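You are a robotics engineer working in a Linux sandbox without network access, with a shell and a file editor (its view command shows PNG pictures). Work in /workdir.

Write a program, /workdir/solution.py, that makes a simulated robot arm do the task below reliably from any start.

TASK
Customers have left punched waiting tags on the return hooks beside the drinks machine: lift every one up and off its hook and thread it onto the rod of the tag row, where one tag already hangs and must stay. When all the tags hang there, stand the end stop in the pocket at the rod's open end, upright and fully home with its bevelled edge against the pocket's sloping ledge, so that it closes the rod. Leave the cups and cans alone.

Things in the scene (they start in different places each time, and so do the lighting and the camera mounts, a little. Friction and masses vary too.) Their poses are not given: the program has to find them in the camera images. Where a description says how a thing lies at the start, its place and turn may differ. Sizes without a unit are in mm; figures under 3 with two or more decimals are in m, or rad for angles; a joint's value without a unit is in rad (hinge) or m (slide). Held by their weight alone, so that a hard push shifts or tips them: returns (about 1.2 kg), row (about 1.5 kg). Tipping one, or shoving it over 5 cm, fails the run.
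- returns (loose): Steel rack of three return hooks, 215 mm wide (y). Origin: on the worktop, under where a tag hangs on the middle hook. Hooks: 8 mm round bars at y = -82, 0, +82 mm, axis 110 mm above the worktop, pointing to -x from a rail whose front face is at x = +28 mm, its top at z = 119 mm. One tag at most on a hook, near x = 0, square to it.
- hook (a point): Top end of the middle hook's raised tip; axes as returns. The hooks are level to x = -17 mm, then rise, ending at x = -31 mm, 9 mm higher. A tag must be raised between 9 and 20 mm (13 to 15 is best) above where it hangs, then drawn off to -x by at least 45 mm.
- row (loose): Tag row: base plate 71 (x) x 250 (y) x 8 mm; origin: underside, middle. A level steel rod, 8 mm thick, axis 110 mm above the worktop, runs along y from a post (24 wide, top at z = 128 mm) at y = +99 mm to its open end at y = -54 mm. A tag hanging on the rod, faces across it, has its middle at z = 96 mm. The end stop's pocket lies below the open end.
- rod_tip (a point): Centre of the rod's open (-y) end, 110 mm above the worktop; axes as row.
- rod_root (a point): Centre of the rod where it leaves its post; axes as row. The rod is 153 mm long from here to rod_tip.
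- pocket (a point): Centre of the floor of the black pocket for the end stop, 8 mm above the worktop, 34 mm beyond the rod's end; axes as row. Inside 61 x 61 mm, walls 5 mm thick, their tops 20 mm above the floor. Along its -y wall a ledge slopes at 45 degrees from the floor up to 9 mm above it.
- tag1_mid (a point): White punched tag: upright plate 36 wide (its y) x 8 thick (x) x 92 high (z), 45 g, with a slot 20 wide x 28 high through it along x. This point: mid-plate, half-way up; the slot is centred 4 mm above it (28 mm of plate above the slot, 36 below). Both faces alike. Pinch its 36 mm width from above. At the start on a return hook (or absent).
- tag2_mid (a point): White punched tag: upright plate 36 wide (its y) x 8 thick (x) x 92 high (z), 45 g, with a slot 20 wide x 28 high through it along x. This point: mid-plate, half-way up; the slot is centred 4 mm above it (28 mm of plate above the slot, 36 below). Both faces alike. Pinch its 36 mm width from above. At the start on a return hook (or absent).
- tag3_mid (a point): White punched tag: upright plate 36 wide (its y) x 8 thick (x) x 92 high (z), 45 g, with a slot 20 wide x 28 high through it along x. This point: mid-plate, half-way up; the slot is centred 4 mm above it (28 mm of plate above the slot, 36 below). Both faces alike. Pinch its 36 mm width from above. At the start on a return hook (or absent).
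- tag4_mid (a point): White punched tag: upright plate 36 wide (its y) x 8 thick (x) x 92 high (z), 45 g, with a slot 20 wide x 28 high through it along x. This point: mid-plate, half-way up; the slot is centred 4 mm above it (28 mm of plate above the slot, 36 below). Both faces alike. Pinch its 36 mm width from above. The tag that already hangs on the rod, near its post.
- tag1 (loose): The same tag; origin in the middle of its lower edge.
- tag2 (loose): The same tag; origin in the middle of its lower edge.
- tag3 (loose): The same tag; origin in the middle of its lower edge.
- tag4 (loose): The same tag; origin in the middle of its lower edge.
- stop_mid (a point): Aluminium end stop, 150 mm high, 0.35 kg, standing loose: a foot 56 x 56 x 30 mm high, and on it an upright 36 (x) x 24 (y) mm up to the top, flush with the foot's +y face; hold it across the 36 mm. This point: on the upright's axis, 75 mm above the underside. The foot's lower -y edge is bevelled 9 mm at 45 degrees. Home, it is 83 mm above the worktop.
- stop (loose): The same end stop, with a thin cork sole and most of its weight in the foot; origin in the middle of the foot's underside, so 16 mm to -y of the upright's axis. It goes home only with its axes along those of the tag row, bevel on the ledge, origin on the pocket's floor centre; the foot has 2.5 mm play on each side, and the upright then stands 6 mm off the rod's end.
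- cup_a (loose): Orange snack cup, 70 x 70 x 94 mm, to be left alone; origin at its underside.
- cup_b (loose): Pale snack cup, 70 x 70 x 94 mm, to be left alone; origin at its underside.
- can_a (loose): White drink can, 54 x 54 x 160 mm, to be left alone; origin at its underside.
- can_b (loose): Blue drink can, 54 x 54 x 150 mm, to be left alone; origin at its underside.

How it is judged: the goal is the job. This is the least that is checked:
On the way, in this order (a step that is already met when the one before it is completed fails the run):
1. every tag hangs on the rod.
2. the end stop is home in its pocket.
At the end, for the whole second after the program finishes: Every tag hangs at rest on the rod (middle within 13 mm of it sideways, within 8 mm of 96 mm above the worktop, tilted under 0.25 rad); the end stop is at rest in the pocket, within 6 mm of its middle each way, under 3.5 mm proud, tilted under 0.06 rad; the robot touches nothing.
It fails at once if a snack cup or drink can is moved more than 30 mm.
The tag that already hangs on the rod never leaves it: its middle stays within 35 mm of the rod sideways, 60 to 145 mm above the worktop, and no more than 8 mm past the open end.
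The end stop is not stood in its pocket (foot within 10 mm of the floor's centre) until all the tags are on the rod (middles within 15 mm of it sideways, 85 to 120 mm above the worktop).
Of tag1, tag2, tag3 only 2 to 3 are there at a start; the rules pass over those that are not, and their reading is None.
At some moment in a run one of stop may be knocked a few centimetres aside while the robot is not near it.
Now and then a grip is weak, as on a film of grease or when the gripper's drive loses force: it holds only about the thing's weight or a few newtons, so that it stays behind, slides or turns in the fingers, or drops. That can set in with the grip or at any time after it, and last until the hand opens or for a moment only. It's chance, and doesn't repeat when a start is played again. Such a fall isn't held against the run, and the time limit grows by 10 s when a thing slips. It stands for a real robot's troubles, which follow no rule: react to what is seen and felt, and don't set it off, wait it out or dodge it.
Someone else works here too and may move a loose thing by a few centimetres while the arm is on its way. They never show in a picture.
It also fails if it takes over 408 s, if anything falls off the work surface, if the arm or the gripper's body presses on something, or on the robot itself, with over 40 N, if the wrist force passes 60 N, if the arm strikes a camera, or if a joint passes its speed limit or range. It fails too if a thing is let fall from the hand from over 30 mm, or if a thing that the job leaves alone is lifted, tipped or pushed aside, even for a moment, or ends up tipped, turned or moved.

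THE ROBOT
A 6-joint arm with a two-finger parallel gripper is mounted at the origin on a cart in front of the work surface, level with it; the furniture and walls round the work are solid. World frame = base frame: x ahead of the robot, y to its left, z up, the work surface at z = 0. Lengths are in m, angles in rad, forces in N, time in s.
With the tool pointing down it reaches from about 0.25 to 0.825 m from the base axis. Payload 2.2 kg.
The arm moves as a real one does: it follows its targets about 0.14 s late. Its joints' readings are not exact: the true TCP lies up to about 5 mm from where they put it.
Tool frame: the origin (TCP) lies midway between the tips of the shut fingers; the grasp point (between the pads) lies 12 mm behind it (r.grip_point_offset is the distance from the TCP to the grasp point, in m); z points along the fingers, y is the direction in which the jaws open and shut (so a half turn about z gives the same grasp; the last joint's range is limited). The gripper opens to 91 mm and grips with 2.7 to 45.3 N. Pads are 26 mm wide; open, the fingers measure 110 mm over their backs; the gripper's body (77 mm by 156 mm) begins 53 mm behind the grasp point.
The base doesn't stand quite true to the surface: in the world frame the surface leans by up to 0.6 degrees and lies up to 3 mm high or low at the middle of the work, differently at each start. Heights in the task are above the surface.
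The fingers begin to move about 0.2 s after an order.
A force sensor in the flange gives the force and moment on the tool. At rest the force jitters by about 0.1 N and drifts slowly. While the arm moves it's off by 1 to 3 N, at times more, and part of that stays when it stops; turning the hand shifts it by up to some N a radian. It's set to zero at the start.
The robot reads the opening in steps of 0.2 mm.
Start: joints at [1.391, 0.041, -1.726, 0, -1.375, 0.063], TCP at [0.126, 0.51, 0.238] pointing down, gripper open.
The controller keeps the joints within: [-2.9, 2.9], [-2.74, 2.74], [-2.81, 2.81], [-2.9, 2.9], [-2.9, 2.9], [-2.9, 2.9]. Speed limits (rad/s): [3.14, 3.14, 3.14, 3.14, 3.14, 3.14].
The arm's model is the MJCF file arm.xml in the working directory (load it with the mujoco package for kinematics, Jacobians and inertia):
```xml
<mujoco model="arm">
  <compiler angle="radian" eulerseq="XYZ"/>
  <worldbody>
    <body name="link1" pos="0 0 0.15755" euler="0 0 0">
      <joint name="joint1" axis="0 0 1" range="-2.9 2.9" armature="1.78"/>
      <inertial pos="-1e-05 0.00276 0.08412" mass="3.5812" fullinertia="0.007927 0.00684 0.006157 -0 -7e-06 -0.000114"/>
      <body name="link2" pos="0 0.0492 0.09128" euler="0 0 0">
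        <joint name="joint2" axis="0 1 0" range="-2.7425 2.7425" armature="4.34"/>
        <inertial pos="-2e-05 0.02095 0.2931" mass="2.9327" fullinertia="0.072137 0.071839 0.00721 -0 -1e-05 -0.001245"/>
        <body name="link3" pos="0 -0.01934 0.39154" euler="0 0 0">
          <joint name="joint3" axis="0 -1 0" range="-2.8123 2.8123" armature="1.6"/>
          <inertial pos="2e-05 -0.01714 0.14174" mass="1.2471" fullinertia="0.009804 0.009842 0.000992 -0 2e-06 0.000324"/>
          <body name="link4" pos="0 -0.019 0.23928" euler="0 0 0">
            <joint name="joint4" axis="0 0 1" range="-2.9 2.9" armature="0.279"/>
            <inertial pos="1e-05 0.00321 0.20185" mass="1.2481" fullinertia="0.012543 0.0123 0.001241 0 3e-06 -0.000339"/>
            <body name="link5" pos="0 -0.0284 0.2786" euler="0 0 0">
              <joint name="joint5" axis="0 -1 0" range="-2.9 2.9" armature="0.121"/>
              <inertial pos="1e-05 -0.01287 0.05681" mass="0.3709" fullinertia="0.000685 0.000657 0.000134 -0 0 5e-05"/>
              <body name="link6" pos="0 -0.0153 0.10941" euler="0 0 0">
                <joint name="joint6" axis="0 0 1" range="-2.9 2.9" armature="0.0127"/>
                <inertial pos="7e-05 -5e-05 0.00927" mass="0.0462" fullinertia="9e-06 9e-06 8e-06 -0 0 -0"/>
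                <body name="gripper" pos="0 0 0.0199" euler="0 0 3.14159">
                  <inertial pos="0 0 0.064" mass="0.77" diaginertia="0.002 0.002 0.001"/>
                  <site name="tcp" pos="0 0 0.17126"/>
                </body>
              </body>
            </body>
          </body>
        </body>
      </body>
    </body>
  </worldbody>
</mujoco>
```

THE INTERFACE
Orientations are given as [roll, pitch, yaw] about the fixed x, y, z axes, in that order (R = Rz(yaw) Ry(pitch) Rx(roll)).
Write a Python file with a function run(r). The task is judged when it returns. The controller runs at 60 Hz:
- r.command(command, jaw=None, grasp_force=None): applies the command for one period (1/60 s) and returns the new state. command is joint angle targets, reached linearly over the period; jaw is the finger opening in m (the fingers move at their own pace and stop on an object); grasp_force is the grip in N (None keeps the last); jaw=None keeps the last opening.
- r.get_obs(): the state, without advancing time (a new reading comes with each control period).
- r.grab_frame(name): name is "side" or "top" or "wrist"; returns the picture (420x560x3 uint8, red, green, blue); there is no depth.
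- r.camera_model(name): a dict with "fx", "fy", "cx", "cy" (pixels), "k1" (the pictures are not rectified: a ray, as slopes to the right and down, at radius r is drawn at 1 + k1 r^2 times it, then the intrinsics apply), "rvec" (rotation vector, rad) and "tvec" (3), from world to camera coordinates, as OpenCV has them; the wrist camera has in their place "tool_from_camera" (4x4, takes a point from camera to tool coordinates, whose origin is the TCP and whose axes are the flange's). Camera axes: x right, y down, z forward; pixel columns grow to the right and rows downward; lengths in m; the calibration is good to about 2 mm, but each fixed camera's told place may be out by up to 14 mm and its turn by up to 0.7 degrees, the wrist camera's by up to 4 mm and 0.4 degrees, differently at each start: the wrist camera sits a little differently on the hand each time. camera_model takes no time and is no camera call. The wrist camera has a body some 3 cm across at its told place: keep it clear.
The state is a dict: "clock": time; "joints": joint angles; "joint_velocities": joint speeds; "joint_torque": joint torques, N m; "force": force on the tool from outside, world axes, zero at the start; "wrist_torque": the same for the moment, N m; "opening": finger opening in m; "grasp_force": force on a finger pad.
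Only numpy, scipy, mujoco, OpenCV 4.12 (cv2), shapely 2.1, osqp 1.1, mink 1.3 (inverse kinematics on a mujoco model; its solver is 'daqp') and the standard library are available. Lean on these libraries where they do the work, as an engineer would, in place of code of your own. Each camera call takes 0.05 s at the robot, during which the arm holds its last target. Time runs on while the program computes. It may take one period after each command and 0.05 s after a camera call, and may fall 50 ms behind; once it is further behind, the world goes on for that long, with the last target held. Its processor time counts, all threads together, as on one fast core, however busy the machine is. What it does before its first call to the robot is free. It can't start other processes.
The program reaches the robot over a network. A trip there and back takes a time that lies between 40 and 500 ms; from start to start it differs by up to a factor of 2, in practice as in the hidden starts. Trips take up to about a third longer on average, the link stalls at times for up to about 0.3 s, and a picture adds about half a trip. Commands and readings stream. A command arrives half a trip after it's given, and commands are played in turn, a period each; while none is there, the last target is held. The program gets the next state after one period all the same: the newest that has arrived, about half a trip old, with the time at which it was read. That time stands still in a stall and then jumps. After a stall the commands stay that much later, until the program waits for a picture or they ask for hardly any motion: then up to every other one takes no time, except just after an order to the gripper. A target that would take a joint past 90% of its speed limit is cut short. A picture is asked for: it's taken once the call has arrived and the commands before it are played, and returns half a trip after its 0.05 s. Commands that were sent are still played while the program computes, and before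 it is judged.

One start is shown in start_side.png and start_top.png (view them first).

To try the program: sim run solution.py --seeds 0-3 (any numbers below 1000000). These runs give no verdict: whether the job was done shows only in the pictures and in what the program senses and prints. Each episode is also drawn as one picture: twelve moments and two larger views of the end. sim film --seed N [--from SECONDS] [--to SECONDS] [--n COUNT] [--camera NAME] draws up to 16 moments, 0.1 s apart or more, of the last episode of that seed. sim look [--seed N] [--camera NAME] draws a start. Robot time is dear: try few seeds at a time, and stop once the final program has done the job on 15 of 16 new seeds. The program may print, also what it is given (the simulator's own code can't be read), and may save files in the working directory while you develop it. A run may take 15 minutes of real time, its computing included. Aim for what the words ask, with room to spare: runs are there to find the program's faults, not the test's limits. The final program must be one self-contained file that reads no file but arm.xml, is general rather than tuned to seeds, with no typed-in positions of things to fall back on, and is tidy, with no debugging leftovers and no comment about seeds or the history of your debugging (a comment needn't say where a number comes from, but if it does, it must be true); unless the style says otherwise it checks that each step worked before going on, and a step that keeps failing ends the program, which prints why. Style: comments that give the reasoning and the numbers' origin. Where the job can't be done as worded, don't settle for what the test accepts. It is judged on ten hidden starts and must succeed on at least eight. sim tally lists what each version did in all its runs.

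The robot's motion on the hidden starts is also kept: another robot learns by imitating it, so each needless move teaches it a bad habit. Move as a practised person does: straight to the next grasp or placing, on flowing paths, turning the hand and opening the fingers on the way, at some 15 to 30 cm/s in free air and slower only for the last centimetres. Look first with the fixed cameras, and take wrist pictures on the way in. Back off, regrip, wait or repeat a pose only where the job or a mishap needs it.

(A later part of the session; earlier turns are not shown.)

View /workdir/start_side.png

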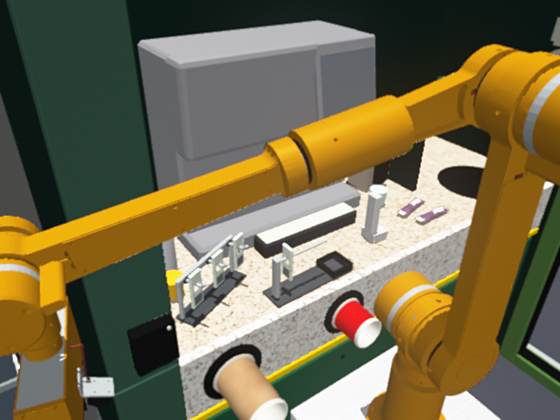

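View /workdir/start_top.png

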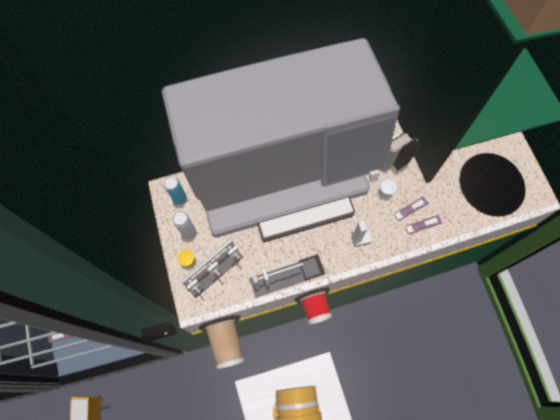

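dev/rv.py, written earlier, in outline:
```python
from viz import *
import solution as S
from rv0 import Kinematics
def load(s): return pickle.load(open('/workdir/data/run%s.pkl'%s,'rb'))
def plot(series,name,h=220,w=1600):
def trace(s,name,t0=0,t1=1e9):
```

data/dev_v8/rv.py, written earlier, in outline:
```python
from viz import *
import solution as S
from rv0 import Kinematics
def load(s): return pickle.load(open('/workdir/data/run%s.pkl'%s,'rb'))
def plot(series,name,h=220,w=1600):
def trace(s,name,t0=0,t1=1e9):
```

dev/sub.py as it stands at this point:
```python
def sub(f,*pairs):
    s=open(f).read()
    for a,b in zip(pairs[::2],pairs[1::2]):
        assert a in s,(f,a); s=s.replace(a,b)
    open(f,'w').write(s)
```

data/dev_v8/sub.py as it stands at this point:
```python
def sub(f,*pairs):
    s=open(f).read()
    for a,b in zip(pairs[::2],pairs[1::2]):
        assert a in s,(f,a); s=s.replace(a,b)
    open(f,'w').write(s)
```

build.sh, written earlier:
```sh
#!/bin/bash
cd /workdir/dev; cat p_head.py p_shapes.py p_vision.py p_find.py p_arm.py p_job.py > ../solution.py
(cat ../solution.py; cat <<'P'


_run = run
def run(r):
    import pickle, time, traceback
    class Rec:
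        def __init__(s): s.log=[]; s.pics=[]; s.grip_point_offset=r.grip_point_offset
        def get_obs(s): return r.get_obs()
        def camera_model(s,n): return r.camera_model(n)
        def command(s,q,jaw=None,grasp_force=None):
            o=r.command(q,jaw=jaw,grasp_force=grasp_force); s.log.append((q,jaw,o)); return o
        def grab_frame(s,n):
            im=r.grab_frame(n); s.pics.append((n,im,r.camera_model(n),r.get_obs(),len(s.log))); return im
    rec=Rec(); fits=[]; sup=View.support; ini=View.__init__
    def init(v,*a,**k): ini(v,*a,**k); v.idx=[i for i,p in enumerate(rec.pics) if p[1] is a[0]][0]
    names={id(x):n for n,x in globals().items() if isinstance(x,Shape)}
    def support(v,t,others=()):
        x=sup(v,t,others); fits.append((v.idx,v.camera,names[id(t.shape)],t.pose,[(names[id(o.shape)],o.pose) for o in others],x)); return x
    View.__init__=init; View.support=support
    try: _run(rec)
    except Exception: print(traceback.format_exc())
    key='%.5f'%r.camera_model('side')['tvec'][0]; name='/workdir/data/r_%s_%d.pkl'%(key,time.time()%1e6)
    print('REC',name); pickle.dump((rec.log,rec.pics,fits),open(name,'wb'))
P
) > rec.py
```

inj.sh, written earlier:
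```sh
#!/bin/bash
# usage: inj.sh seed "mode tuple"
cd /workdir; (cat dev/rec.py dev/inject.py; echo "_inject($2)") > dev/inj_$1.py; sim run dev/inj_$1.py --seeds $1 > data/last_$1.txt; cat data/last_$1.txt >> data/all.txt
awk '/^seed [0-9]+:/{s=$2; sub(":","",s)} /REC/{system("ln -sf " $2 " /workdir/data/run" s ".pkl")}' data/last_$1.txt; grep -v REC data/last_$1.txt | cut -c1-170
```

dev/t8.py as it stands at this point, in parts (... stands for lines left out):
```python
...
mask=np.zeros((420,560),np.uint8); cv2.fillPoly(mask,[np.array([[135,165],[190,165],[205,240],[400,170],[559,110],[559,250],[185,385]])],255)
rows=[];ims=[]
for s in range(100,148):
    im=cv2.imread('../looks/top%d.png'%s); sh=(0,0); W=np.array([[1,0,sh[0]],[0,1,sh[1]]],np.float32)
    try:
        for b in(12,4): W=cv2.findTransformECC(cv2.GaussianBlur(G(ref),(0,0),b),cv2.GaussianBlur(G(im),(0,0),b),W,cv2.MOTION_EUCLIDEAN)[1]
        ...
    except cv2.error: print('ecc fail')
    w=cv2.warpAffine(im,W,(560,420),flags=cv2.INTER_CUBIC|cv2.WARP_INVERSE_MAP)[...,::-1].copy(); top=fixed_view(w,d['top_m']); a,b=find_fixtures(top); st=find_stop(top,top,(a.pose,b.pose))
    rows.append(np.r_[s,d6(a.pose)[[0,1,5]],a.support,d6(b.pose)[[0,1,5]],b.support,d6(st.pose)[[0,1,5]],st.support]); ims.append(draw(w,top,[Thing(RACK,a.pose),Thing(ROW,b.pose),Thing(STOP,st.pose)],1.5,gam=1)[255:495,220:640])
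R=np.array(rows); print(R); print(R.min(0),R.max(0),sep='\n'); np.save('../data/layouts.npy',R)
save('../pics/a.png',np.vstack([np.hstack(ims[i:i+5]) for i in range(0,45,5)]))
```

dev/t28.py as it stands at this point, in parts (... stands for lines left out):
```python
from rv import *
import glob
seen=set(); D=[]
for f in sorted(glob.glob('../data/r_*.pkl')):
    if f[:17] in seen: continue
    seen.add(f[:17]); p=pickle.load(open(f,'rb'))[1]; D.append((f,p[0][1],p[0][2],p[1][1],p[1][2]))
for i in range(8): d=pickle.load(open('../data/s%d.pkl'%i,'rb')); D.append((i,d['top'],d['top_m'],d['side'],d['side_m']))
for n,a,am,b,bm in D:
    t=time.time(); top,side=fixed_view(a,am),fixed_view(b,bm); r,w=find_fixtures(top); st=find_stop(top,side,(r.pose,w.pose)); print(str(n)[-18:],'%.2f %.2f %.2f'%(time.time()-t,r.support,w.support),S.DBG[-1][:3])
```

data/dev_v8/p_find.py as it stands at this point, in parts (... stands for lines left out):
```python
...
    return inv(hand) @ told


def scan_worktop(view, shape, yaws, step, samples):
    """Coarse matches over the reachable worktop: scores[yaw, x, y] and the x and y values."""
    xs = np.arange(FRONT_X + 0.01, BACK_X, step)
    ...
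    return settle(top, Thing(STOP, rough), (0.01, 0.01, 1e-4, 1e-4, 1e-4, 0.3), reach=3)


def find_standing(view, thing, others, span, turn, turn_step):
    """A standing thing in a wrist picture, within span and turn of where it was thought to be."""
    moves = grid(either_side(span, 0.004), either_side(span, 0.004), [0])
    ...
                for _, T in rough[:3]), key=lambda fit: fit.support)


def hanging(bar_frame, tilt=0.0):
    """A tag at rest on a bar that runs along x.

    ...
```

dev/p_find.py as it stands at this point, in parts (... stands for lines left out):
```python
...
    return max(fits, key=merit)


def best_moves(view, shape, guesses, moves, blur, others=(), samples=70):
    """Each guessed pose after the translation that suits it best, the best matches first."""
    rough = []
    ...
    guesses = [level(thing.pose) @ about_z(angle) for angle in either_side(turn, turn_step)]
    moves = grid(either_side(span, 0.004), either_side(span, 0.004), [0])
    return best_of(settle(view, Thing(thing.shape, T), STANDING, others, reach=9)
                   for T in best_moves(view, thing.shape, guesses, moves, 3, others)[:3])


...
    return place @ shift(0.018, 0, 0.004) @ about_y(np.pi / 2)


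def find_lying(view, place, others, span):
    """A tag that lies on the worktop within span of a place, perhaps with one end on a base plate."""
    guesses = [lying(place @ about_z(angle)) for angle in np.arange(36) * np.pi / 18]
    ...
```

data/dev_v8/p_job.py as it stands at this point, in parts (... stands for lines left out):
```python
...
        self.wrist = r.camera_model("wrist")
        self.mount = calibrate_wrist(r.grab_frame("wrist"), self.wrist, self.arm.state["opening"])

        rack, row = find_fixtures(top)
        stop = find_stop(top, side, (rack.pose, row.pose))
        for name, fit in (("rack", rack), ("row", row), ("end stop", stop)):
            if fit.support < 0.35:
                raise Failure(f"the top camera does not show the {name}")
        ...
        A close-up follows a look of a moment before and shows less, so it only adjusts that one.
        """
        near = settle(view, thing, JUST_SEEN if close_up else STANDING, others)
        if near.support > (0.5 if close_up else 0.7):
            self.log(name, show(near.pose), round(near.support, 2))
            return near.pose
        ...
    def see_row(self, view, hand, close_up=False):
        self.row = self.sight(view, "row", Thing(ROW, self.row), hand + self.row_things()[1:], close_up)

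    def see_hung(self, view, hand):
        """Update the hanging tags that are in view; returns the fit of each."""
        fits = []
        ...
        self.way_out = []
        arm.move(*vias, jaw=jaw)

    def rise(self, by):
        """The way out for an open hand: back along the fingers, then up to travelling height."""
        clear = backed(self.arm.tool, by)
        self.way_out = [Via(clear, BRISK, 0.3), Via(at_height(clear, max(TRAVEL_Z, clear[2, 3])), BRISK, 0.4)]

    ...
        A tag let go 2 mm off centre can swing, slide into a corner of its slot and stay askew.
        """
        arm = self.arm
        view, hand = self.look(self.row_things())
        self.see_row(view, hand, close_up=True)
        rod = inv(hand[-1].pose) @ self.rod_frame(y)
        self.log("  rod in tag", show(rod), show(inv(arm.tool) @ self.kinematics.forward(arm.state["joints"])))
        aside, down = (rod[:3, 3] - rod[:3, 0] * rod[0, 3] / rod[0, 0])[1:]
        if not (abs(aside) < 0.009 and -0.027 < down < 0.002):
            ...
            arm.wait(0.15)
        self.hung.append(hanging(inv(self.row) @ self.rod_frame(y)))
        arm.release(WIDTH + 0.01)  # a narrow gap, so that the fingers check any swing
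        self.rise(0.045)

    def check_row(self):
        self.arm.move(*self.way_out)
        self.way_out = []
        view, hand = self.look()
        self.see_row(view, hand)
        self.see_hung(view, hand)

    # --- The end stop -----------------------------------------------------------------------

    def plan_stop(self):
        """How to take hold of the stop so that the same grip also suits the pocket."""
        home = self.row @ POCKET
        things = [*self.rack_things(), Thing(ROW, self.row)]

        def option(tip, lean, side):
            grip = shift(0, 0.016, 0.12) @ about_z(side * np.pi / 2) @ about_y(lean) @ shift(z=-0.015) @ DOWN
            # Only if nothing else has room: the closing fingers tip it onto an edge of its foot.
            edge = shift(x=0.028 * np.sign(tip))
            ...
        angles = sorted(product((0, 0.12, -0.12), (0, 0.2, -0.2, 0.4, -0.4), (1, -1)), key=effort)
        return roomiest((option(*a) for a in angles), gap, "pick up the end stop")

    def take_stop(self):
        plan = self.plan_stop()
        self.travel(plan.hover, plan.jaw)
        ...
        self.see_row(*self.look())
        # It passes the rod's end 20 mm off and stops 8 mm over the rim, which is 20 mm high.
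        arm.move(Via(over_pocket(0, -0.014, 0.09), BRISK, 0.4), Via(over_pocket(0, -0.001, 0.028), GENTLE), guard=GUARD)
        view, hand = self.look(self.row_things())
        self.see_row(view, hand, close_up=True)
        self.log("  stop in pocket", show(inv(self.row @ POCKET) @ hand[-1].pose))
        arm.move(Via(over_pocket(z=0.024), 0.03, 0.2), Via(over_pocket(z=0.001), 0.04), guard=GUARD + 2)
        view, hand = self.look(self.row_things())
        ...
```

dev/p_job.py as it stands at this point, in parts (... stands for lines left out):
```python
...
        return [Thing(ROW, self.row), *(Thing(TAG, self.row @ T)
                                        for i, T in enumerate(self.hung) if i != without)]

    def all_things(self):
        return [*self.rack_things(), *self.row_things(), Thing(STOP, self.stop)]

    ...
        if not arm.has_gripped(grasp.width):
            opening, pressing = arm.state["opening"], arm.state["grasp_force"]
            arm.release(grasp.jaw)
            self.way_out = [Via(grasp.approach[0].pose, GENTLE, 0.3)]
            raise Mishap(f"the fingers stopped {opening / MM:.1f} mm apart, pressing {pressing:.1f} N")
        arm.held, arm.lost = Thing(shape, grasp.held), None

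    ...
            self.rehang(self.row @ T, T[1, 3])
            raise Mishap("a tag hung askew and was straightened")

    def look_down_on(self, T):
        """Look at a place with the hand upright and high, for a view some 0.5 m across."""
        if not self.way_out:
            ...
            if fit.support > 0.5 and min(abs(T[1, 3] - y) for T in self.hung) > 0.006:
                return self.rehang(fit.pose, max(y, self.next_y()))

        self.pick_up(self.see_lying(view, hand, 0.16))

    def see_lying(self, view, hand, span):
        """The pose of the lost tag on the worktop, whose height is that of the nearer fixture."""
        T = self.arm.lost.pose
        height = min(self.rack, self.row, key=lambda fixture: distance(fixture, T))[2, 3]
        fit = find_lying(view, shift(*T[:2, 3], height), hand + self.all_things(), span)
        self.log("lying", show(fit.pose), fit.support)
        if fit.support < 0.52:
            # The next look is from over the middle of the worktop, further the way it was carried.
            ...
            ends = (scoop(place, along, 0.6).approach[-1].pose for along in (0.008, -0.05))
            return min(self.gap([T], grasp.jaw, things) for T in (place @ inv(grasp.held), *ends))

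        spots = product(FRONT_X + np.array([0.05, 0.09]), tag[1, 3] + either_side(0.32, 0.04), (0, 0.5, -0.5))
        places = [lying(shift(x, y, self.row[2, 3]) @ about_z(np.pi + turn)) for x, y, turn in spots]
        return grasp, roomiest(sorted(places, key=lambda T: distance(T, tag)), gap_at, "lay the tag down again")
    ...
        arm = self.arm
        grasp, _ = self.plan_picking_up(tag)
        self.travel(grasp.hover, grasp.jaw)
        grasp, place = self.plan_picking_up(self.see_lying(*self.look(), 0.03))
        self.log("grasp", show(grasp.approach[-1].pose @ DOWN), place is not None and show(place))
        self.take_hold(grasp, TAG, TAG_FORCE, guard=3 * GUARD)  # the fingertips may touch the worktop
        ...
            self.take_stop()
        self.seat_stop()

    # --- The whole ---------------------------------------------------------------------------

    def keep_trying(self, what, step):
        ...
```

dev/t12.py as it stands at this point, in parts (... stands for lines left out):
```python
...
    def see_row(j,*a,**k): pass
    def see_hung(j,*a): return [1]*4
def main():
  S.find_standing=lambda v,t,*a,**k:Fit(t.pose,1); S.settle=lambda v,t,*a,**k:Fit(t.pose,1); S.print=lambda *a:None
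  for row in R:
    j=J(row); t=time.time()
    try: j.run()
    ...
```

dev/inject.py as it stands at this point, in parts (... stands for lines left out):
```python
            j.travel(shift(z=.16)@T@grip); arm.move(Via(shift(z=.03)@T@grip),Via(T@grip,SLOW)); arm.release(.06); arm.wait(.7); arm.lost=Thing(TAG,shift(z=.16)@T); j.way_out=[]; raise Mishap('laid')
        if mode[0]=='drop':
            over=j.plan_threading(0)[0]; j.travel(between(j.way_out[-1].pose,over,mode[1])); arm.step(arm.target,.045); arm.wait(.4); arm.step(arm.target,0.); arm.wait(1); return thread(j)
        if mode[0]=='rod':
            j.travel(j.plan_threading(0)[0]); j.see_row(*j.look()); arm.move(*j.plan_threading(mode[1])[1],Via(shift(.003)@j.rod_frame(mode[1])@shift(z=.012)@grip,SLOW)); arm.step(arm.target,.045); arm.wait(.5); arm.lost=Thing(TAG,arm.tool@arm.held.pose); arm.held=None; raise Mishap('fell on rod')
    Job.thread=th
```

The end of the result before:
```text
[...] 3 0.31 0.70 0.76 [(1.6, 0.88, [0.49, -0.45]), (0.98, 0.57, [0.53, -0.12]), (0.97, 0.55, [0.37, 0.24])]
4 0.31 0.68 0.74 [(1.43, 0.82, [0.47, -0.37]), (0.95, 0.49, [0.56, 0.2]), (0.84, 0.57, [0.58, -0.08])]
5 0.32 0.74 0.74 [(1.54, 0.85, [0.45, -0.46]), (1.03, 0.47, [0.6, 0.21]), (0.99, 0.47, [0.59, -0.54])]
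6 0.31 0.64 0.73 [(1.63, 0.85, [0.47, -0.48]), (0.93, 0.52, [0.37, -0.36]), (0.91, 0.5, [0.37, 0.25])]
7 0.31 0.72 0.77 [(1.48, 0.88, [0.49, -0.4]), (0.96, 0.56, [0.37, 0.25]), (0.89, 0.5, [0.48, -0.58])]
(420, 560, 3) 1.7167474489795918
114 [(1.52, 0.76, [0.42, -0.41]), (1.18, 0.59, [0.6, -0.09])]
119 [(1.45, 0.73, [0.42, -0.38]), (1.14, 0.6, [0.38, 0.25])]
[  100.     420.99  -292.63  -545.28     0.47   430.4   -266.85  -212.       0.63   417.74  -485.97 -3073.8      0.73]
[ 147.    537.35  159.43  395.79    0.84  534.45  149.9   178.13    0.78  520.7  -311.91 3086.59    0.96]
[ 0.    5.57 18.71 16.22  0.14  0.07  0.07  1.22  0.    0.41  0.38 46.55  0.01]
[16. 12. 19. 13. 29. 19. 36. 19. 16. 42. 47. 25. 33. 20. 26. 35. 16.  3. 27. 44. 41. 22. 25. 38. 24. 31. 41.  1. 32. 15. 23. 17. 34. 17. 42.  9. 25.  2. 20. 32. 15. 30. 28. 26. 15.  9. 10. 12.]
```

```bash
cd /workdir/dev; sed -i '/DBG/d' p_find.py; ./build.sh; cat > t30.py <<'E'
exec(open('t8.py').read().split('rows=[]')[0])
import glob
O=np.load('../data/layouts.npy'); D=[]
for s in range(100,148):
    im=cv2.imread('../looks/top%d.png'%s); W=np.array([[1,0,0],[0,1,0]],np.float32)
    for b in(12,4): W=cv2.findTransformECC(cv2.GaussianBlur(G(ref),(0,0),b),cv2.GaussianBlur(G(im),(0,0),b),W,cv2.MOTION_EUCLIDEAN)[1]
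    W=cv2.findTransformECC(G(ref),G(im),W,cv2.MOTION_AFFINE,(3,50,1e-5),mask)[1]
    D.append((s,cv2.warpAffine(im,W,(560,420),flags=cv2.INTER_CUBIC|cv2.WARP_INVERSE_MAP)[...,::-1].copy(),d['top_m']))
seen=set()
for f in sorted(glob.glob('../data/r_*.pkl')):
    if f[:17] not in seen: seen.add(f[:17]); p=pickle.load(open(f,'rb'))[1]; D.append((f[10:17],p[0][1],p[0][2]))
for i in range(8): e=pickle.load(open('../data/s%d.pkl'%i,'rb')); D.append((i,e['top'],e['top_m']))
pickle.dump(D,open('../data/tops.pkl','wb'))
E
python3 t30.py; cat > t31.py <<'E'
from rv import *
D=pickle.load(open('../data/tops.pkl','rb')); M=[]
for n,im,m in D:
    top=fixed_view(im,m); yaws=either_side(.72,.12); F=[]
    for sh in (RACK,ROW):
        sc,xs,ys=scan_worktop(top,sh,yaws,.008,50); F.append([settle(top,Thing(sh,T),S.ON_WORKTOP,reach=3) for T in best_places(sc,yaws,xs,ys,3)])
    a,b=find_fixtures(top); alt=[x.support+y.support for x in F[0] for y in F[1] if distance(x.pose,y.pose)>.1 and (distance(x.pose,a.pose)>.07 or distance(y.pose,b.pose)>.07)]
    mg=a.support+b.support-max(alt+[0]); M.append(mg)
    if mg<.3 or a.support<.6: print(n,'%.2f'%mg,[[(np.round(f.pose[:2,3],3).tolist(),round(float(f.support),2)) for f in x] for x in F])
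print(np.sort(M).round(2)[:10])
E
python3 t31.py
```

```text
(420, 560, 3) 1.7167474489795918
102 1.27 [[([0.52, 0.157], 0.59), ([0.408, -0.236], 0.43), ([0.408, -0.194], 0.47)], [([0.438, -0.214], 0.68), ([0.438, -0.248], 0.41), ([0.438, -0.174], 0.38)]]
108 1.32 [[([0.425, -0.131], 0.49), ([0.417, -0.077], 0.44), ([0.459, 0.142], 0.58)], [([0.452, -0.113], 0.74), ([0.458, -0.152], 0.42), ([0.446, -0.07], 0.4)]]
111 0.54 [[([0.457, 0.137], 0.55), ([0.485, -0.201], 0.37), ([0.438, 0.198], 0.47)], [([0.512, -0.181], 0.74), ([0.505, -0.143], 0.45), ([0.476, 0.177], 0.38)]]
123 1.16 [[([0.448, 0.159], 0.48), ([0.444, 0.115], 0.5), ([0.457, -0.116], 0.47)], [([0.476, 0.129], 0.7), ([0.472, 0.076], 0.42), ([0.481, 0.179], 0.41)]]
125 0.28 [[([0.498, 0.076], 0.78), ([0.539, 0.145], 0.5), ([0.456, -0.257], 0.42)], [([0.482, -0.233], 0.69), ([0.546, -0.231], 0.32), ([0.547, -0.172], 0.31)]]
141 0.29 [[([0.47, -0.127], 0.56), ([0.488, 0.09], 0.37), ([0.493, 0.166], 0.45)], [([0.521, 0.137], 0.66), ([0.517, 0.082], 0.39), ([0.511, 0.028], 0.37)]]
0.21096 0.29 [[([0.391, 0.104], 0.44), ([0.418, -0.218], 0.7), ([0.387, 0.149], 0.43)], [([0.421, 0.122], 0.72), ([0.417, 0.176], 0.41), ([0.574, -0.18], 0.43)]]
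0.21869 0.30 [[([0.417, -0.23], 0.63), ([0.393, 0.081], 0.49), ([0.394, 0.116], 0.48)], [([0.422, 0.096], 0.71), ([0.588, -0.158], 0.41), ([0.588, -0.249], 0.4)]]
0.24609 0.28 [[([0.442, 0.031], 0.38), ([0.454, -0.265], 0.61), ([0.441, 0.068], 0.37)], [([0.472, 0.049], 0.72), ([0.583, -0.285], 0.42), ([0.583, -0.192], 0.44)]]
[0.28 0.28 0.29 0.29 0.3  0.3  0.32 0.33 0.33 0.33]
```

```bash
cd /workdir/dev; python3 - <<'E'
s=open('p_find.py').read()
a=s.index('def scan_worktop('); b=s.index('def best_moves(')
c=s.index('def find_standing(')
bm=s[b:c]
s=s[:a]+bm+'''def survey(top, shape, yaws, fixtures, count):
    """Fits of a shape at its likeliest places in the top picture, away from known fixtures."""
    xs = np.arange(FRONT_X + 0.01, BACK_X - 0.035, 0.006)  # nearer the machine the hand has no room
    ys = np.arange(-0.65, WALL_Y - 0.03, 0.006)
    spots, scores = [], []
    for strip in np.array_split(ys, 3):  # the outline changes too much to keep over a wider strip
        spots.append(grid(xs, strip, [0]))
        middle = spots[-1].mean(0)
        scores.append([top.scan(Thing(shape, pose(middle, (0, 0, yaw))), spots[-1] - middle, 1.5, samples=50)
                       for yaw in yaws])
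    spots, scores = np.concatenate(spots), np.concatenate(scores, axis=1)
    for T in fixtures:
        scores[:, (np.abs(apply(inv(T), spots))[:, :2] < (0.05, 0.13)).all(1)] = 0

    fits, nudges = [], grid(either_side(0.006, 0.003), either_side(0.024, 0.003), [0])
    for _ in range(count):
        turn, spot = np.unravel_index(scores.argmax(), scores.shape)
        scores[:, np.linalg.norm(spots - spots[spot], axis=1) < 0.04] = 0
        guesses = [pose(spots[spot], (0, 0, yaws[turn] + share * (yaws[1] - yaws[0])))
                   for share in (-0.33, 0, 0.33)]
        T = best_moves(top, shape, guesses, nudges @ guesses[1][:3, :3].T, 1, samples=150)[0]
        fits.append(settle(top, Thing(shape, T), ON_WORKTOP, reach=3))
    return fits


def find_things(top, side):
    """Fits of the rack, the row and the stop in the top picture."""
    yaws = either_side(0.72, 0.12)  # both fixtures face the robot, more or less
    row = best_of(survey(top, ROW, yaws, [], 3))  # first, because its black pocket is unmistakable
    rack = best_of(survey(top, RACK, yaws, [row.pose], 3))
    moves = grid(*[either_side(0.03, 0.003)] * 2, [0])  # the two cameras' errors may add up to this

    def with_side_view(fit):
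        """From above a cup or a can looks much like the stop; from the side it does not."""
        T = best_moves(side, STOP, [fit.pose], moves, 1.5)[0]
        return fit.support + settle(side, Thing(STOP, T), ON_WORKTOP, reach=3).support

    stops = survey(top, STOP, np.arange(12) * np.pi / 6, [row.pose, rack.pose], 5)
    return rack, row, max(stops, key=with_side_view)


'''+s[c:]
open('p_find.py','w').write(s)
from sub import sub
sub('p_job.py','''        rack, row = find_fixtures(top)
        stop = find_stop(top, side, (rack.pose, row.pose))
''','''        rack, row, stop = find_things(top, side)
''')
E
./build.sh; cat > t31.py <<'E'
from rv import *
D=pickle.load(open('../data/tops.pkl','rb')); M=[]; O=np.load('../data/layouts.npy'); sv=S.survey; F=[]
def survey(*a): F.append(sv(*a)); return F[-1]
S.survey=survey
for k,(n,im,m) in enumerate(D):
    t=time.time(); top=fixed_view(im,m); F.clear(); res=S.find_things(top,top); t=time.time()-t; row=[t]
    for b,fs in zip((res[1],res[0],res[2]),F): row+=[b.support,b.support-max([0]+[f.support for f in fs if distance(f.pose,b.pose)>.015])]
    if k<48: row+=[np.abs(d6(res[0].pose)[[0,1,5]]-O[k,1:4]).max(),np.abs(d6(res[1].pose)[[0,1,5]]-O[k,5:8]).max(),np.abs(d6(res[2].pose)[[0,1,5]]-O[k,9:12]).max()]
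    else: row+=[0,0,0]
    M.append(row)
    if min(row[2],row[4],row[6])<.12 or row[7]>25 or row[9]>60: print(n,np.round(row,2).tolist())
print(np.min(M,0),np.mean(M,0),np.max(M,0),sep='\n')
E
python3 t31.py
```

```text
111 [0.48, 0.74, 0.29, 0.65, 0.11, 0.95, 0.46, 16.65, 0.71, 7.79]
113 [0.48, 0.76, 0.32, 0.72, 0.23, 0.87, 0.39, 1.24, 0.16, 3156.49]
0.22936 [0.46, 0.72, 0.37, 0.67, 0.1, 0.95, 0.34, 0.0, 0.0, 0.0]
[0.36 0.62 0.13 0.56 0.1  0.72 0.13 0.   0.   0.  ]
[ 0.43  0.73  0.28  0.7   0.21  0.88  0.31  2.12  0.21 52.64]
[   0.48    0.78    0.43    0.83    0.32    0.95    0.47   16.65    0.83 3156.49]
```

```bash
cd /workdir/dev; cat > t32.py <<'E'
from rv import *
import glob
rng=np.random.default_rng(0)
for f in sorted(glob.glob('../data/r_*.pkl')):
    log,pics,fits=pickle.load(open(f,'rb')); fs=[x for x in fits if x[2]=='STOP' and pics[x[0]][0]=='wrist']
    if not fs: continue
    x=max([y for y in fs if y[0]==fs[0][0]],key=lambda y:y[5][0]); p=pics[x[0]]; v=View(p[1],p[2],x[1],350); o=[Thing(getattr(S,a),b) for a,b in x[4]]; out=[]
    wrong=[find_standing(v,Thing(STOP,x[3]@about_z(a)),o,.07,.45,.15).support for a in (np.pi/2,np.pi,-np.pi/2)]
    for k in range(4):
        t=time.time(); g=shift(*rng.uniform(-.06,.06,2))@x[3]@about_z(rng.uniform(-3,3)); r=find_standing(v,Thing(STOP,g),o,.1,np.pi,.15); t=time.time()-t
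        out.append('ok' if distance(r.pose,x[3])<.004 and angle_between(r.pose,x[3])<.05 else 'BAD %.2f %.0f %.2f'%(r.support,distance(r.pose,x[3])*1000,angle_between(r.pose,x[3])))
    print(f[10:17],'%.2f'%x[5][0],np.round(wrong,2),out,'%.2f'%t)
E
python3 t32.py
```

```text
0.21096 0.92 [0.47 0.63 0.43] ['ok', 'ok', 'ok', 'ok'] 0.28
0.21658 0.94 [0.81 0.75 0.56] ['ok', 'ok', 'ok', 'ok'] 0.24
0.21676 0.97 [0.66 0.48 0.59] ['ok', 'ok', 'ok', 'ok'] 0.26
0.21676 0.97 [0.63 0.54 0.59] ['ok', 'ok', 'ok', 'ok'] 0.26
0.21869 0.82 [0.39 0.6  0.41] ['ok', 'ok', 'ok', 'BAD 0.32 1 1.61'] 0.20
0.21869 0.88 [0.37 0.55 0.42] ['ok', 'ok', 'ok', 'ok'] 0.27
0.21869 0.87 [0.36 0.54 0.42] ['ok', 'ok', 'ok', 'ok'] 0.24
0.22294 0.95 [0.4  0.61 0.43] ['ok', 'ok', 'ok', 'ok'] 0.22
0.22391 0.76 [0.65 0.66 0.19] ['ok', 'ok', 'BAD 0.73 112 0.97', 'ok'] 0.22
0.22391 0.77 [0.65 0.66 0.18] ['ok', 'ok', 'ok', 'BAD 0.54 110 0.97'] 0.22
0.22573 0.90 [0.47 0.83 0.48] ['ok', 'ok', 'ok', 'ok'] 0.22
0.22936 0.97 [0.74 0.49 0.58] ['ok', 'ok', 'ok', 'ok'] 0.20
0.22936 0.94 [0.75 0.5  0.57] ['ok', 'ok', 'BAD 0.75 1 1.57', 'ok'] 0.20
0.23109 0.89 [0.43 0.55 0.46] ['BAD 0.64 103 0.91', 'ok', 'ok', 'ok'] 0.24
0.23704 0.96 [0.54 0.72 0.51] ['ok', 'ok', 'ok', 'ok'] 0.24
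0.24421 0.98 [0.59 0.48 0.6 ] ['ok', 'ok', 'ok', 'ok'] 0.23
```

```bash
cd /workdir/dev; python3 - <<'E'
from sub import sub
sub('p_find.py','''                   for T in best_moves(view, thing.shape, guesses, moves, 3, others)[:3])''','''                   for T in best_moves(view, thing.shape, guesses, moves, 2.5, others)[:len(guesses) // 3])''')
s=open('t32.py').read().replace("o,.1,np.pi,.15","o,.09,np.pi,.2").replace("range(4)","range(10)").replace("else 'BAD %.2f %.0f %.2f'%(r.support,","else 'BAD %d %.2f %.0f %.2f'%(v.support(Thing(STOP,r.pose),o)[1],r.support,").replace("np.round(wrong,2),out","x[5][1],[a for a in out if a!='ok']").replace("    wrong=","    #wrong=")
open('t32.py','w').write(s)
E
./build.sh; python3 t32.py; python3 - <<'E'
import sys; sys.path.insert(0,'/workdir/dev')
from rv import *
import glob
C={}
for f in sorted(glob.glob('../data/r_22*.pkl')+glob.glob('../data/r_*_221*.pkl')):
    log,pics,fits=pickle.load(open(f,'rb'))
    for x in fits:
        if x[5][0]>.55 and pics[x[0]][0]=='wrist': C.setdefault(x[2],[]).append(x[5][1])
for k,v in C.items(): print(k,np.percentile(v,[0,2,10,25,50,90]))
E
```

```text
0.21096 0.92 114 [] 0.21
0.21658 0.94 94 [] 0.15
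0.21676 0.97 58 [] 0.21
0.21676 0.97 58 [] 0.23
0.21869 0.82 75 [] 0.21
0.21869 0.88 65 [] 0.21
0.21869 0.87 65 [] 0.22
0.22294 0.95 86 [] 0.21
0.22391 0.76 110 [] 0.21
0.22391 0.77 110 [] 0.20
0.22573 0.90 84 [] 0.19
0.22936 0.97 89 ['BAD 110 0.74 1 1.57'] 0.21
0.22936 0.94 97 ['BAD 108 0.75 1 1.57'] 0.14
0.23109 0.89 82 [] 0.17
0.23704 0.96 84 [] 0.22
0.24421 0.98 56 [] 0.17
PAD [68. 68. 68. 68. 68. 68.]
RACK [252. 252. 252. 257. 269. 284.]
TAG [ 11.    12.66  21.    40.5   90.5  122.8 ]
ROW [ 71.    82.28  85.   120.   198.   247.2 ]
STOP [25.  25.  56.  75.  84.  95.2]
```

```bash
cd /workdir/dev; python3 - <<'E'
from sub import sub
sub('p_find.py','[:len(guesses) // 3])','[:len(guesses) // 2])')
s=open('p_find.py').read()
a=s.index('def find_lying('); b=s.index('def hanging(')
s=s[:a]+'''def find_lying(view, place, span):
    """A tag that lies on the worktop within span of a place, perhaps with one end on a base plate.

    Hidden parts count against a fit here, or any scrap of clutter might pass for half a tag.
    """
    guesses = [lying(place @ about_z(angle)) for angle in np.arange(36) * np.pi / 18]
    moves = grid(either_side(span, 0.003), either_side(span, 0.003), [0])
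    moves = moves[np.abs(place[0, 3] + moves[:, 0] - (FRONT_X + BACK_X) / 2) < (BACK_X - FRONT_X) / 2]
    fit = best_of(settle(view, Thing(TAG, T), (0.004, 0.005, 0.005, 0.1, 0.005, 0.005))
                  for T in best_moves(view, TAG, guesses, moves, 1.5, samples=40)[:6])
    propped = settle(view, Thing(TAG, fit.pose), (0.006, 0.004, 0.004, 0.03, 0.1, 0.1))
    return propped if propped.support > fit.support + 0.08 else fit


def find_in_pocket(view, home, others):
    """The stop in its pocket, or tilted with an edge of its foot on the pocket's rim."""
    moves = grid(either_side(0.021, 0.003), either_side(0.021, 0.003), [0])
    guesses = [home @ pose((0, 0, 0.028 * np.abs(tilts).sum()), (*tilts, 0))
               for tilts in product(either_side(0.3, 0.15), repeat=2)]
    return best_of(settle(view, Thing(STOP, T), (0.003, 0.003, 0.003, 0.04, 0.04, 0.04), others)
                   for T in [home, *best_moves(view, STOP, guesses, moves, 2.5, others)[:5]])


'''+s[b:]
open('p_find.py','w').write(s)

s=open('p_job.py').read()
a=s.index('    def check_row(self):'); b=s.index('    def look_down_on(')
s=s[:a]+'''    def check_row(self):
        """Look at the tags on the way up from the last one. One that is askew counts as lost."""
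        if self.arm.lost:
            self.move_tag()
        last = self.rod_frame(min(T[1, 3] for T in self.hung))
        del self.way_out[1:]
        self.travel(self.with_room(at_height(last, TRAVEL_Z) @ DOWN))
        view, hand = self.look()
        self.see_row(view, hand)
        for i, support in enumerate(self.see_hung(view, hand)):
            unseen = i > 0 and support < 0.35  # the tag by the post may be outside the picture
            if unseen or self.hung[i][2, 2] < np.cos(ASKEW):
                self.arm.lost = Thing(TAG, self.row @ self.hung.pop(i))
                raise Mishap("a tag does not hang as it should")

'''+s[b:]
a=s.index('    def take_stop(self):'); b=s.index('    # --- The whole')
s=s[:a]+'''    def see_stop(self, view, hand):
        """Find the stop, which may have been knocked 7 cm and turned, or have fallen by the pocket."""
        home, others = self.row @ POCKET, hand + self.rack_things() + self.row_things()
        # Every turn is tried, because a wrong quarter turn can fit almost as well as the right one.
        fit = find_standing(view, Thing(STOP, self.on_worktop(self.stop) @ about_z(yaw_of(self.stop))),
                            others, 0.09, np.pi, 0.2)
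        if distance(self.stop, home) < 0.06:
            fit = best_of([fit, find_in_pocket(view, home, others)])
        self.log("stop", show(self.stop), show(fit.pose), round(fit.support, 2))
        if fit.support < 0.55:
            raise Mishap("the wrist camera does not show the end stop standing")
        self.stop = fit.pose

    def take_stop(self):
        grasp, _ = self.plan_stop()
        self.travel(grasp.hover, grasp.jaw)
        self.see_stop(*self.look())
        grasp, up = self.plan_stop()
        self.log("grasp", show(grasp.approach[-1].pose @ DOWN))
        self.take_hold(grasp, STOP, STOP_FORCE)
        self.way_out = [up]

    def seat_stop(self):
        """Carry the held stop to the pocket, line it up just over the rim and lower it home."""
        arm = self.arm

        def over_pocket(x=0.0, y=0.0, z=0.0):
            return self.row @ POCKET @ shift(x, y, z) @ inv(arm.held.pose)

        # From the open end's side the stop itself would hide the row, so the look is from beside it.
        inward = np.sign(FRONT_X + 0.1 - self.row[0, 3])
        hidden = inv(arm.held.pose)[1, 0] < -0.5
        offsets = (0.055 * inward, -0.055, -0.08) if hidden else (0, -0.02, -0.04, -0.06, -0.09)
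        self.travel(roomiest((over_pocket(x, -0.03, CARRY_Z - 0.023) for x in offsets),
                             lambda T: self.gap([T]), "bring the end stop to the row"))
        self.see_row(*self.look())
        # It passes the rod's end 20 mm off and stops 8 mm over the rim, which is 20 mm high.
        arm.move(Via(self.with_room(over_pocket(0, -0.014, 0.09)), BRISK, 0.4),
                 Via(over_pocket(0, -0.001, 0.028), GENTLE), guard=GUARD)
        self.stop = self.look_closely()
        self.log("  stop in pocket", show(inv(self.row @ POCKET) @ self.stop))
        arm.move(Via(over_pocket(z=0.024), 0.03, 0.2), Via(over_pocket(z=0.001), 0.04), guard=GUARD + 2)
        self.stop = self.look_closely()
        self.log("  stop in pocket", show(inv(self.row @ POCKET) @ self.stop))
        if not self.stop_within(0.007, 0.15):  # from there it settles by itself
            arm.retrace()
            raise Mishap("the end stop did not go into its pocket")

        arm.release(arm.jaw + 0.01)
        arm.move(Via(backed(arm.tool, 0.05), BRISK, 0.3), Via(self.with_room(backed(arm.tool, 0.08)), BRISK))
        arm.lost = Thing(STOP, self.stop)  # until it is seen to be home
        view, hand = self.look()
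        self.see_row(view, [*hand, arm.lost], close_up=True)
        self.see_stop(view, hand)
        self.log("  stop at rest", show(inv(self.row @ POCKET) @ self.stop))

    def stop_within(self, proud, tilt):
        """Whether the stop is in its pocket and at most so proud and so tilted."""
        T = inv(self.row @ POCKET) @ self.stop
        return np.abs(T[:2, 3]).max() < 0.006 and T[2, 3] < proud and T[2, 2] > np.cos(tilt) and T[0, 0] > 0.9

    def place_stop(self):
        arm, home = self.arm, (0.0045, 0.06)  # the task's limits, with 1 mm for the doubt in height
        if arm.lost:
            T = arm.lost.pose
            self.stop = self.on_worktop(T) @ about_z(yaw_of(T))
            self.see_stop(*self.look_down_on(T))
            if self.stop_within(*home):
                return
        if not arm.held:
            self.take_stop()
        self.seat_stop()
        if not self.stop_within(*home):
            raise Mishap("the end stop is not fully home")

'''+s[b:]
open('p_job.py','w').write(s)
sub('p_job.py','''        view, hand = self.look(self.row_things())
        self.see_row(view, hand, close_up=True)
        rod = inv(hand[-1].pose) @ self.rod_frame(y)
''','''        rod = inv(self.look_closely()) @ self.rod_frame(y)
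''','''    def see_hung(self''','''    def look_closely(self):
        """The pose of the held thing down at the row. If the row is not there, the hand backs out."""
        view, hand = self.look(self.row_things())
        try:
            self.see_row(view, hand, close_up=True)
        except Mishap:
            self.arm.retrace()
            raise
        return hand[-1].pose

    def see_hung(self''','(0.5 if close_up else 0.7)','(0.5 if close_up else 0.8)',
'''    def see_lying(self, view, hand, span):
        """The pose of the lost tag on the worktop, whose height is that of the nearer fixture."""
        T = self.arm.lost.pose
        height = min(self.rack, self.row, key=lambda fixture: distance(fixture, T))[2, 3]
        fit = find_lying(view, shift(*T[:2, 3], height), hand + self.all_things(), span)
''','''    def see_lying(self, view, span):
        """The pose of the lost tag on the worktop."""
        T = self.arm.lost.pose
        fit = find_lying(view, self.on_worktop(T), span)
''','self.see_lying(view, hand, 0.16)','self.see_lying(view, 0.16)','self.see_lying(*self.look(), 0.03)','self.see_lying(self.look()[0], 0.03)',
'''    def all_things(self):''','''    def on_worktop(self, T):
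        """The place under a pose. The worktop leans, so its height is the nearer fixture's."""
        return shift(*T[:2, 3], min(self.rack, self.row, key=lambda fixture: distance(fixture, T))[2, 3])

    def all_things(self):''','np.array([0.05, 0.09]), tag[1, 3]','np.array([0.022, 0.055, 0.09]), tag[1, 3]',
'''    def rise(self, by):''','''    def rise(self):''','backed(self.arm.tool, by)','backed(self.arm.tool, 0.05)',
'''            self.way_out = [Via(grasp.approach[0].pose, GENTLE, 0.3)]
''','''            self.way_out = [Via(grasp.approach[0].pose, GENTLE, 0.3), Via(grasp.hover, BRISK, 0.3)]
''')
s=open('p_job.py').read().replace('self.rise(0.045)','self.rise()'); open('p_job.py','w').write(s)
sub('t12.py',"S.print=lambda *a:None\n  for row","S.print=lambda *a:None; S.find_in_pocket=lambda v,h,o:Fit(h,2)\n  for row")
sub('inject.py',"        if mode[0]=='rod':","""        if mode[0]=='askew':
            j.travel(j.plan_threading(0)[0]); j.see_row(*j.look()); arm.move(*j.plan_threading(.018)[1],Via(j.rod_frame(.018)@about_x(.38)@shift(0,-.005,.005)@grip,SLOW)); arm.wait(.3); j.hung.append(hanging(inv(j.row)@j.rod_frame(.018))); arm.release(.08); j.rise(); return
        if mode[0]=='stop': return thread(j)
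        if mode[0]=='rod':""","    Job.thread=th\n","""    Job.thread=th
    seat=Job.seat_stop; d2=[]
    def se(j):
        arm=j.arm
        if not d2 and mode[0] in('stop','askew'):
            d2.append(1); home=j.row@POCKET@inv(arm.held.pose)
            j.travel(between(j.way_out[-1].pose,shift(z=.1)@home,mode[1]))
            if len(mode)>2: j.see_row(*j.look()); arm.move(Via(j.row@POCKET@shift(*mode[2])@inv(arm.held.pose),GENTLE))
            arm.step(arm.target,.045); arm.wait(.8); arm.lost=Thing(STOP,arm.tool@arm.held.pose); arm.held=None; raise Mishap('stop let go')
        seat(j)
    Job.seat_stop=se
""")
E
./build.sh; python3 t32.py | grep BAD; python3 t12.py | grep -E "FAIL|gap [^8]"; (./inj.sh 114 "('drop',.5)" > ../data/o1 & ./inj.sh 123 "('drop',.6)" > ../data/o2 & ./inj.sh 125 "('askew',.3)" > ../data/o3; wait); cat ../data/o1 ../data/o2 ../data/o3 | grep -vE "^ +[0-9.]+ +(hook|hung 0|row|stop in)"
```

```text
0.21869 0.88 65 ['BAD 57 0.89 124 1.63'] 0.20
0.22936 0.97 89 ['BAD 110 0.74 1 1.57'] 0.20
115 cpu 0.2 t 34 gap 7 
seed 114: ran (74.2 s, 2.67 s of it while the program computed)
  peaks (forces smoothed over 0.04 s; joint_speed as a share of its limit): {'wrist_N': 5.85, 'joint_speed': 0.68}; upsets: ['stop knocked at 55.1 s']
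  printed:
    6.0 rack searched [ 474.5 -254.3    2.3   -9.5  -11.1  -86.2] 0.83 0.28
    6.0 grasp [ 461.8 -334.4  109.    -9.5  -11.1  -86.2] 0.058
    While trying to move a tag to the rod: the fingers lost what they held
    12.8 lying [ 461.6 -181.5    4.4 -147.5 1564.8  147.2] 0.7316657092833421
    14.8 lying [ 461.4 -180.5    5.8 -161.3 1564.3  161.6] 0.7600607592101547
    14.8 grasp [ 412.5 -190.8    5.9   20.7 -199.7  204.9] [  373.2  -109.2     6.3  1941.4   495.7 -1941.4]
    While trying to move a tag to the rod: the dropped tag had to be turned round first
    24.4 lying [  372.2  -108.9     5.1  1939.9   498.1 -1939.6] 0.6577584024464718
    27.8 lying [  373.5  -111.3     4.8  1939.4   498.9 -1938.7] 0.7043997877088147
    27.8 grasp [ 366.5 -115.1   11.1  188.8 -734.1  479.7] False
    33.6   held [ -2.5   0.2   1.2   4.9 -27.2  -3.5] 0.73 15.0 0.0353 [-4.5 -0.9 -0.9]
    36.0   held [-0.3 -0.  -0.   0.1  2.9 -0.1] 0.84 15.0 0.0353 [-4.1 -1.6  5.2]
    36.0   rod in tag [-1.3 -0.2 -6.8 -3.9 -0.   0.6] slant 0
    36.0   error 0.3848244031239083 1.6568044796340127
    39.2 rack [ 473.9 -253.4    1.6   -9.8  -12.5  -86.1] 0.82
    39.2 grasp [ 469.2 -252.1  107.6   -9.8  -12.5  -86.1] 0.058
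    43.8   held [-0.3  0.  -0.8  0.2 -7.6  0.8] 0.88 15.0 0.0358 [-0.2  0.5 -0.4]
    43.8   hung 1 [23.3 -0.2  0.1  3.3 -9.1  7.8] 0.59
    46.1   held [ 0.1 -0.  -0.  -0.  -0.8  0.1] 0.79 15.0 0.0358 [-0.1  0.9 -0.8]
    46.1   rod in tag [-0.6  0.9 -4.7  1.8  1.2 -2.5] slant 0
    46.1   error -0.5132074064178959 0.5604343238278554
    49.1 rack [ 474.6 -253.9    1.8   -9.5  -13.6  -88.5] 0.84
    49.1 grasp [ 488.9 -172.    95.5   -9.5  -13.6  -88.5] 0.07715616137618486
    54.5   held [ 0.2  0.8 -0.1  5.4 -4.6  7.7] 0.7 15.0 0.0362 [-0.2  1.1 -1. ]
    54.5   hung 1 [23.1 -0.1  0.1  3.9 -6.4 15.1] 0.62
    54.5   hung 2 [-3.7 -0.   0.1  5.   1.5 -0.4] 0.69
    56.6   held [-0.  -0.6  0.  -0.2  0.4  2.2] 0.85 15.0 0.036 [-1.4  1.1  6. ]
    56.6   rod in tag [-1.1  1.4 -5.9 -0.1 -0.7 -5.4] slant 0
    56.6   error -1.5087644207168387 1.457421520981099
    58.9   hung 1 [22.6 -0.1  0.1  2.3  0.   7.9] 0.71
    58.9   hung 2 [-4.  -0.2  0.3  4.4  2.3 -2.8] 0.7
    58.9   hung 3 [-27.5  -0.7   0.4  40.8   2.4  11.9] 0.86
    61.7 stop [ 423.7 -413.5    2.3   -0.    -0.   674.7] [ 485.9 -402.8    0.4  -10.4   -0.   720.6] 0.76
    61.7 grasp [ 475.  -389.7  114.3  -10.4   -0.   720.6]
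    67.4   held [-0.8 -0.2  0.4 -0.4 -9.1 -2.2] 0.82 24.9 0.024 [-1.2 -1.2 -4.3]
    69.1   held [ 0.  -0.   0.3 -0.1  0.2  0.6] 0.85 24.9 0.024 [-1.6 -1.6 -4.4]
    70.6   held [ 0.4  0.   0.1  0.1 -2.1  0.3] 0.9 24.9 0.024 [-1.3 -1.2 -4.5]
    72.4 stop [493.7 -26.    7.8  -6.1 -15.3   8.4] [493.5 -25.8   6.5  -6.2 -12.    5.3] 0.89
    72.4   stop at rest [ 0.5 -0.  -0.6  0.2  1.8 -2.7]
    Done: 4 tags hang on the rod and the end stop is home.
seed 114 drawn, picture: /workdir/pics/film_40_114.png
1 run
seed 123: ran (19.87 s, 2.02 s of it while the program computed)
  peaks (forces smoothed over 0.04 s; joint_speed as a share of its limit): {'wrist_N': 1.59, 'joint_speed': 0.39}; upsets: ['stop was moved 18 mm at 6.0 s']
  printed:
    5.1 rack searched [ 449.1 -135.9    7.8   -1.4   -2.4 -160.2] 0.71 0.22
    5.1 grasp [ 446.5 -135.4  113.8   -1.4   -2.4 -160.2] 0.058
    While trying to move a tag to the rod: the fingers lost what they held
    12.0 lying [ 399.4 -147.6   10.2 -932.6 1361.9  932.8] 0.374138643382503
    While trying to move a tag to the rod: the dropped tag is not in sight
    14.2 lying [  488.9   -95.7    16.4  1334.8  1123.2 -1334.5] 0.41497134175434414
    While trying to move a tag to the rod: the dropped tag is not in sight
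    16.2 lying [  422.6   -31.2    14.2  1443.5  1038.  -1443.7] 0.4090905091093843
    While trying to move a tag to the rod: the dropped tag is not in sight
    18.1 lying [  440.2    49.3     9.8 -1150.4  1245.5  1150.5] 0.40872372309505517
    While trying to move a tag to the rod: the dropped tag is not in sight
    Stopped: could not move a tag to the rod in 5 tries
seed 123 drawn, picture: /workdir/pics/film_39_123.png
1 run
seed 125: ran (13.72 s, 0.57 s of it while the program computed)
  peaks (forces smoothed over 0.04 s; joint_speed as a share of its limit): {'wrist_N': 10.52, 'joint_speed': 0.65}; upsets: ['stop was moved 32 mm at 10.1 s']
  printed:
    4.5 rack searched [ 495.3   74.4    3.3    6.4   -6.4 -527.8] 0.84 0.33
    4.5 grasp [ 497.5   72.   109.3    6.4   -6.4 -527.8] 0.058
    9.5   held [-1.1 -0.2 -2.3 -0.8 -9.6  0.7] 0.85 15.0 0.0358 [-1.   0.6 -1. ]
    Stopped: no room to travel
seed 125 drawn, picture: /workdir/pics/film_41_125.png
1 run
```

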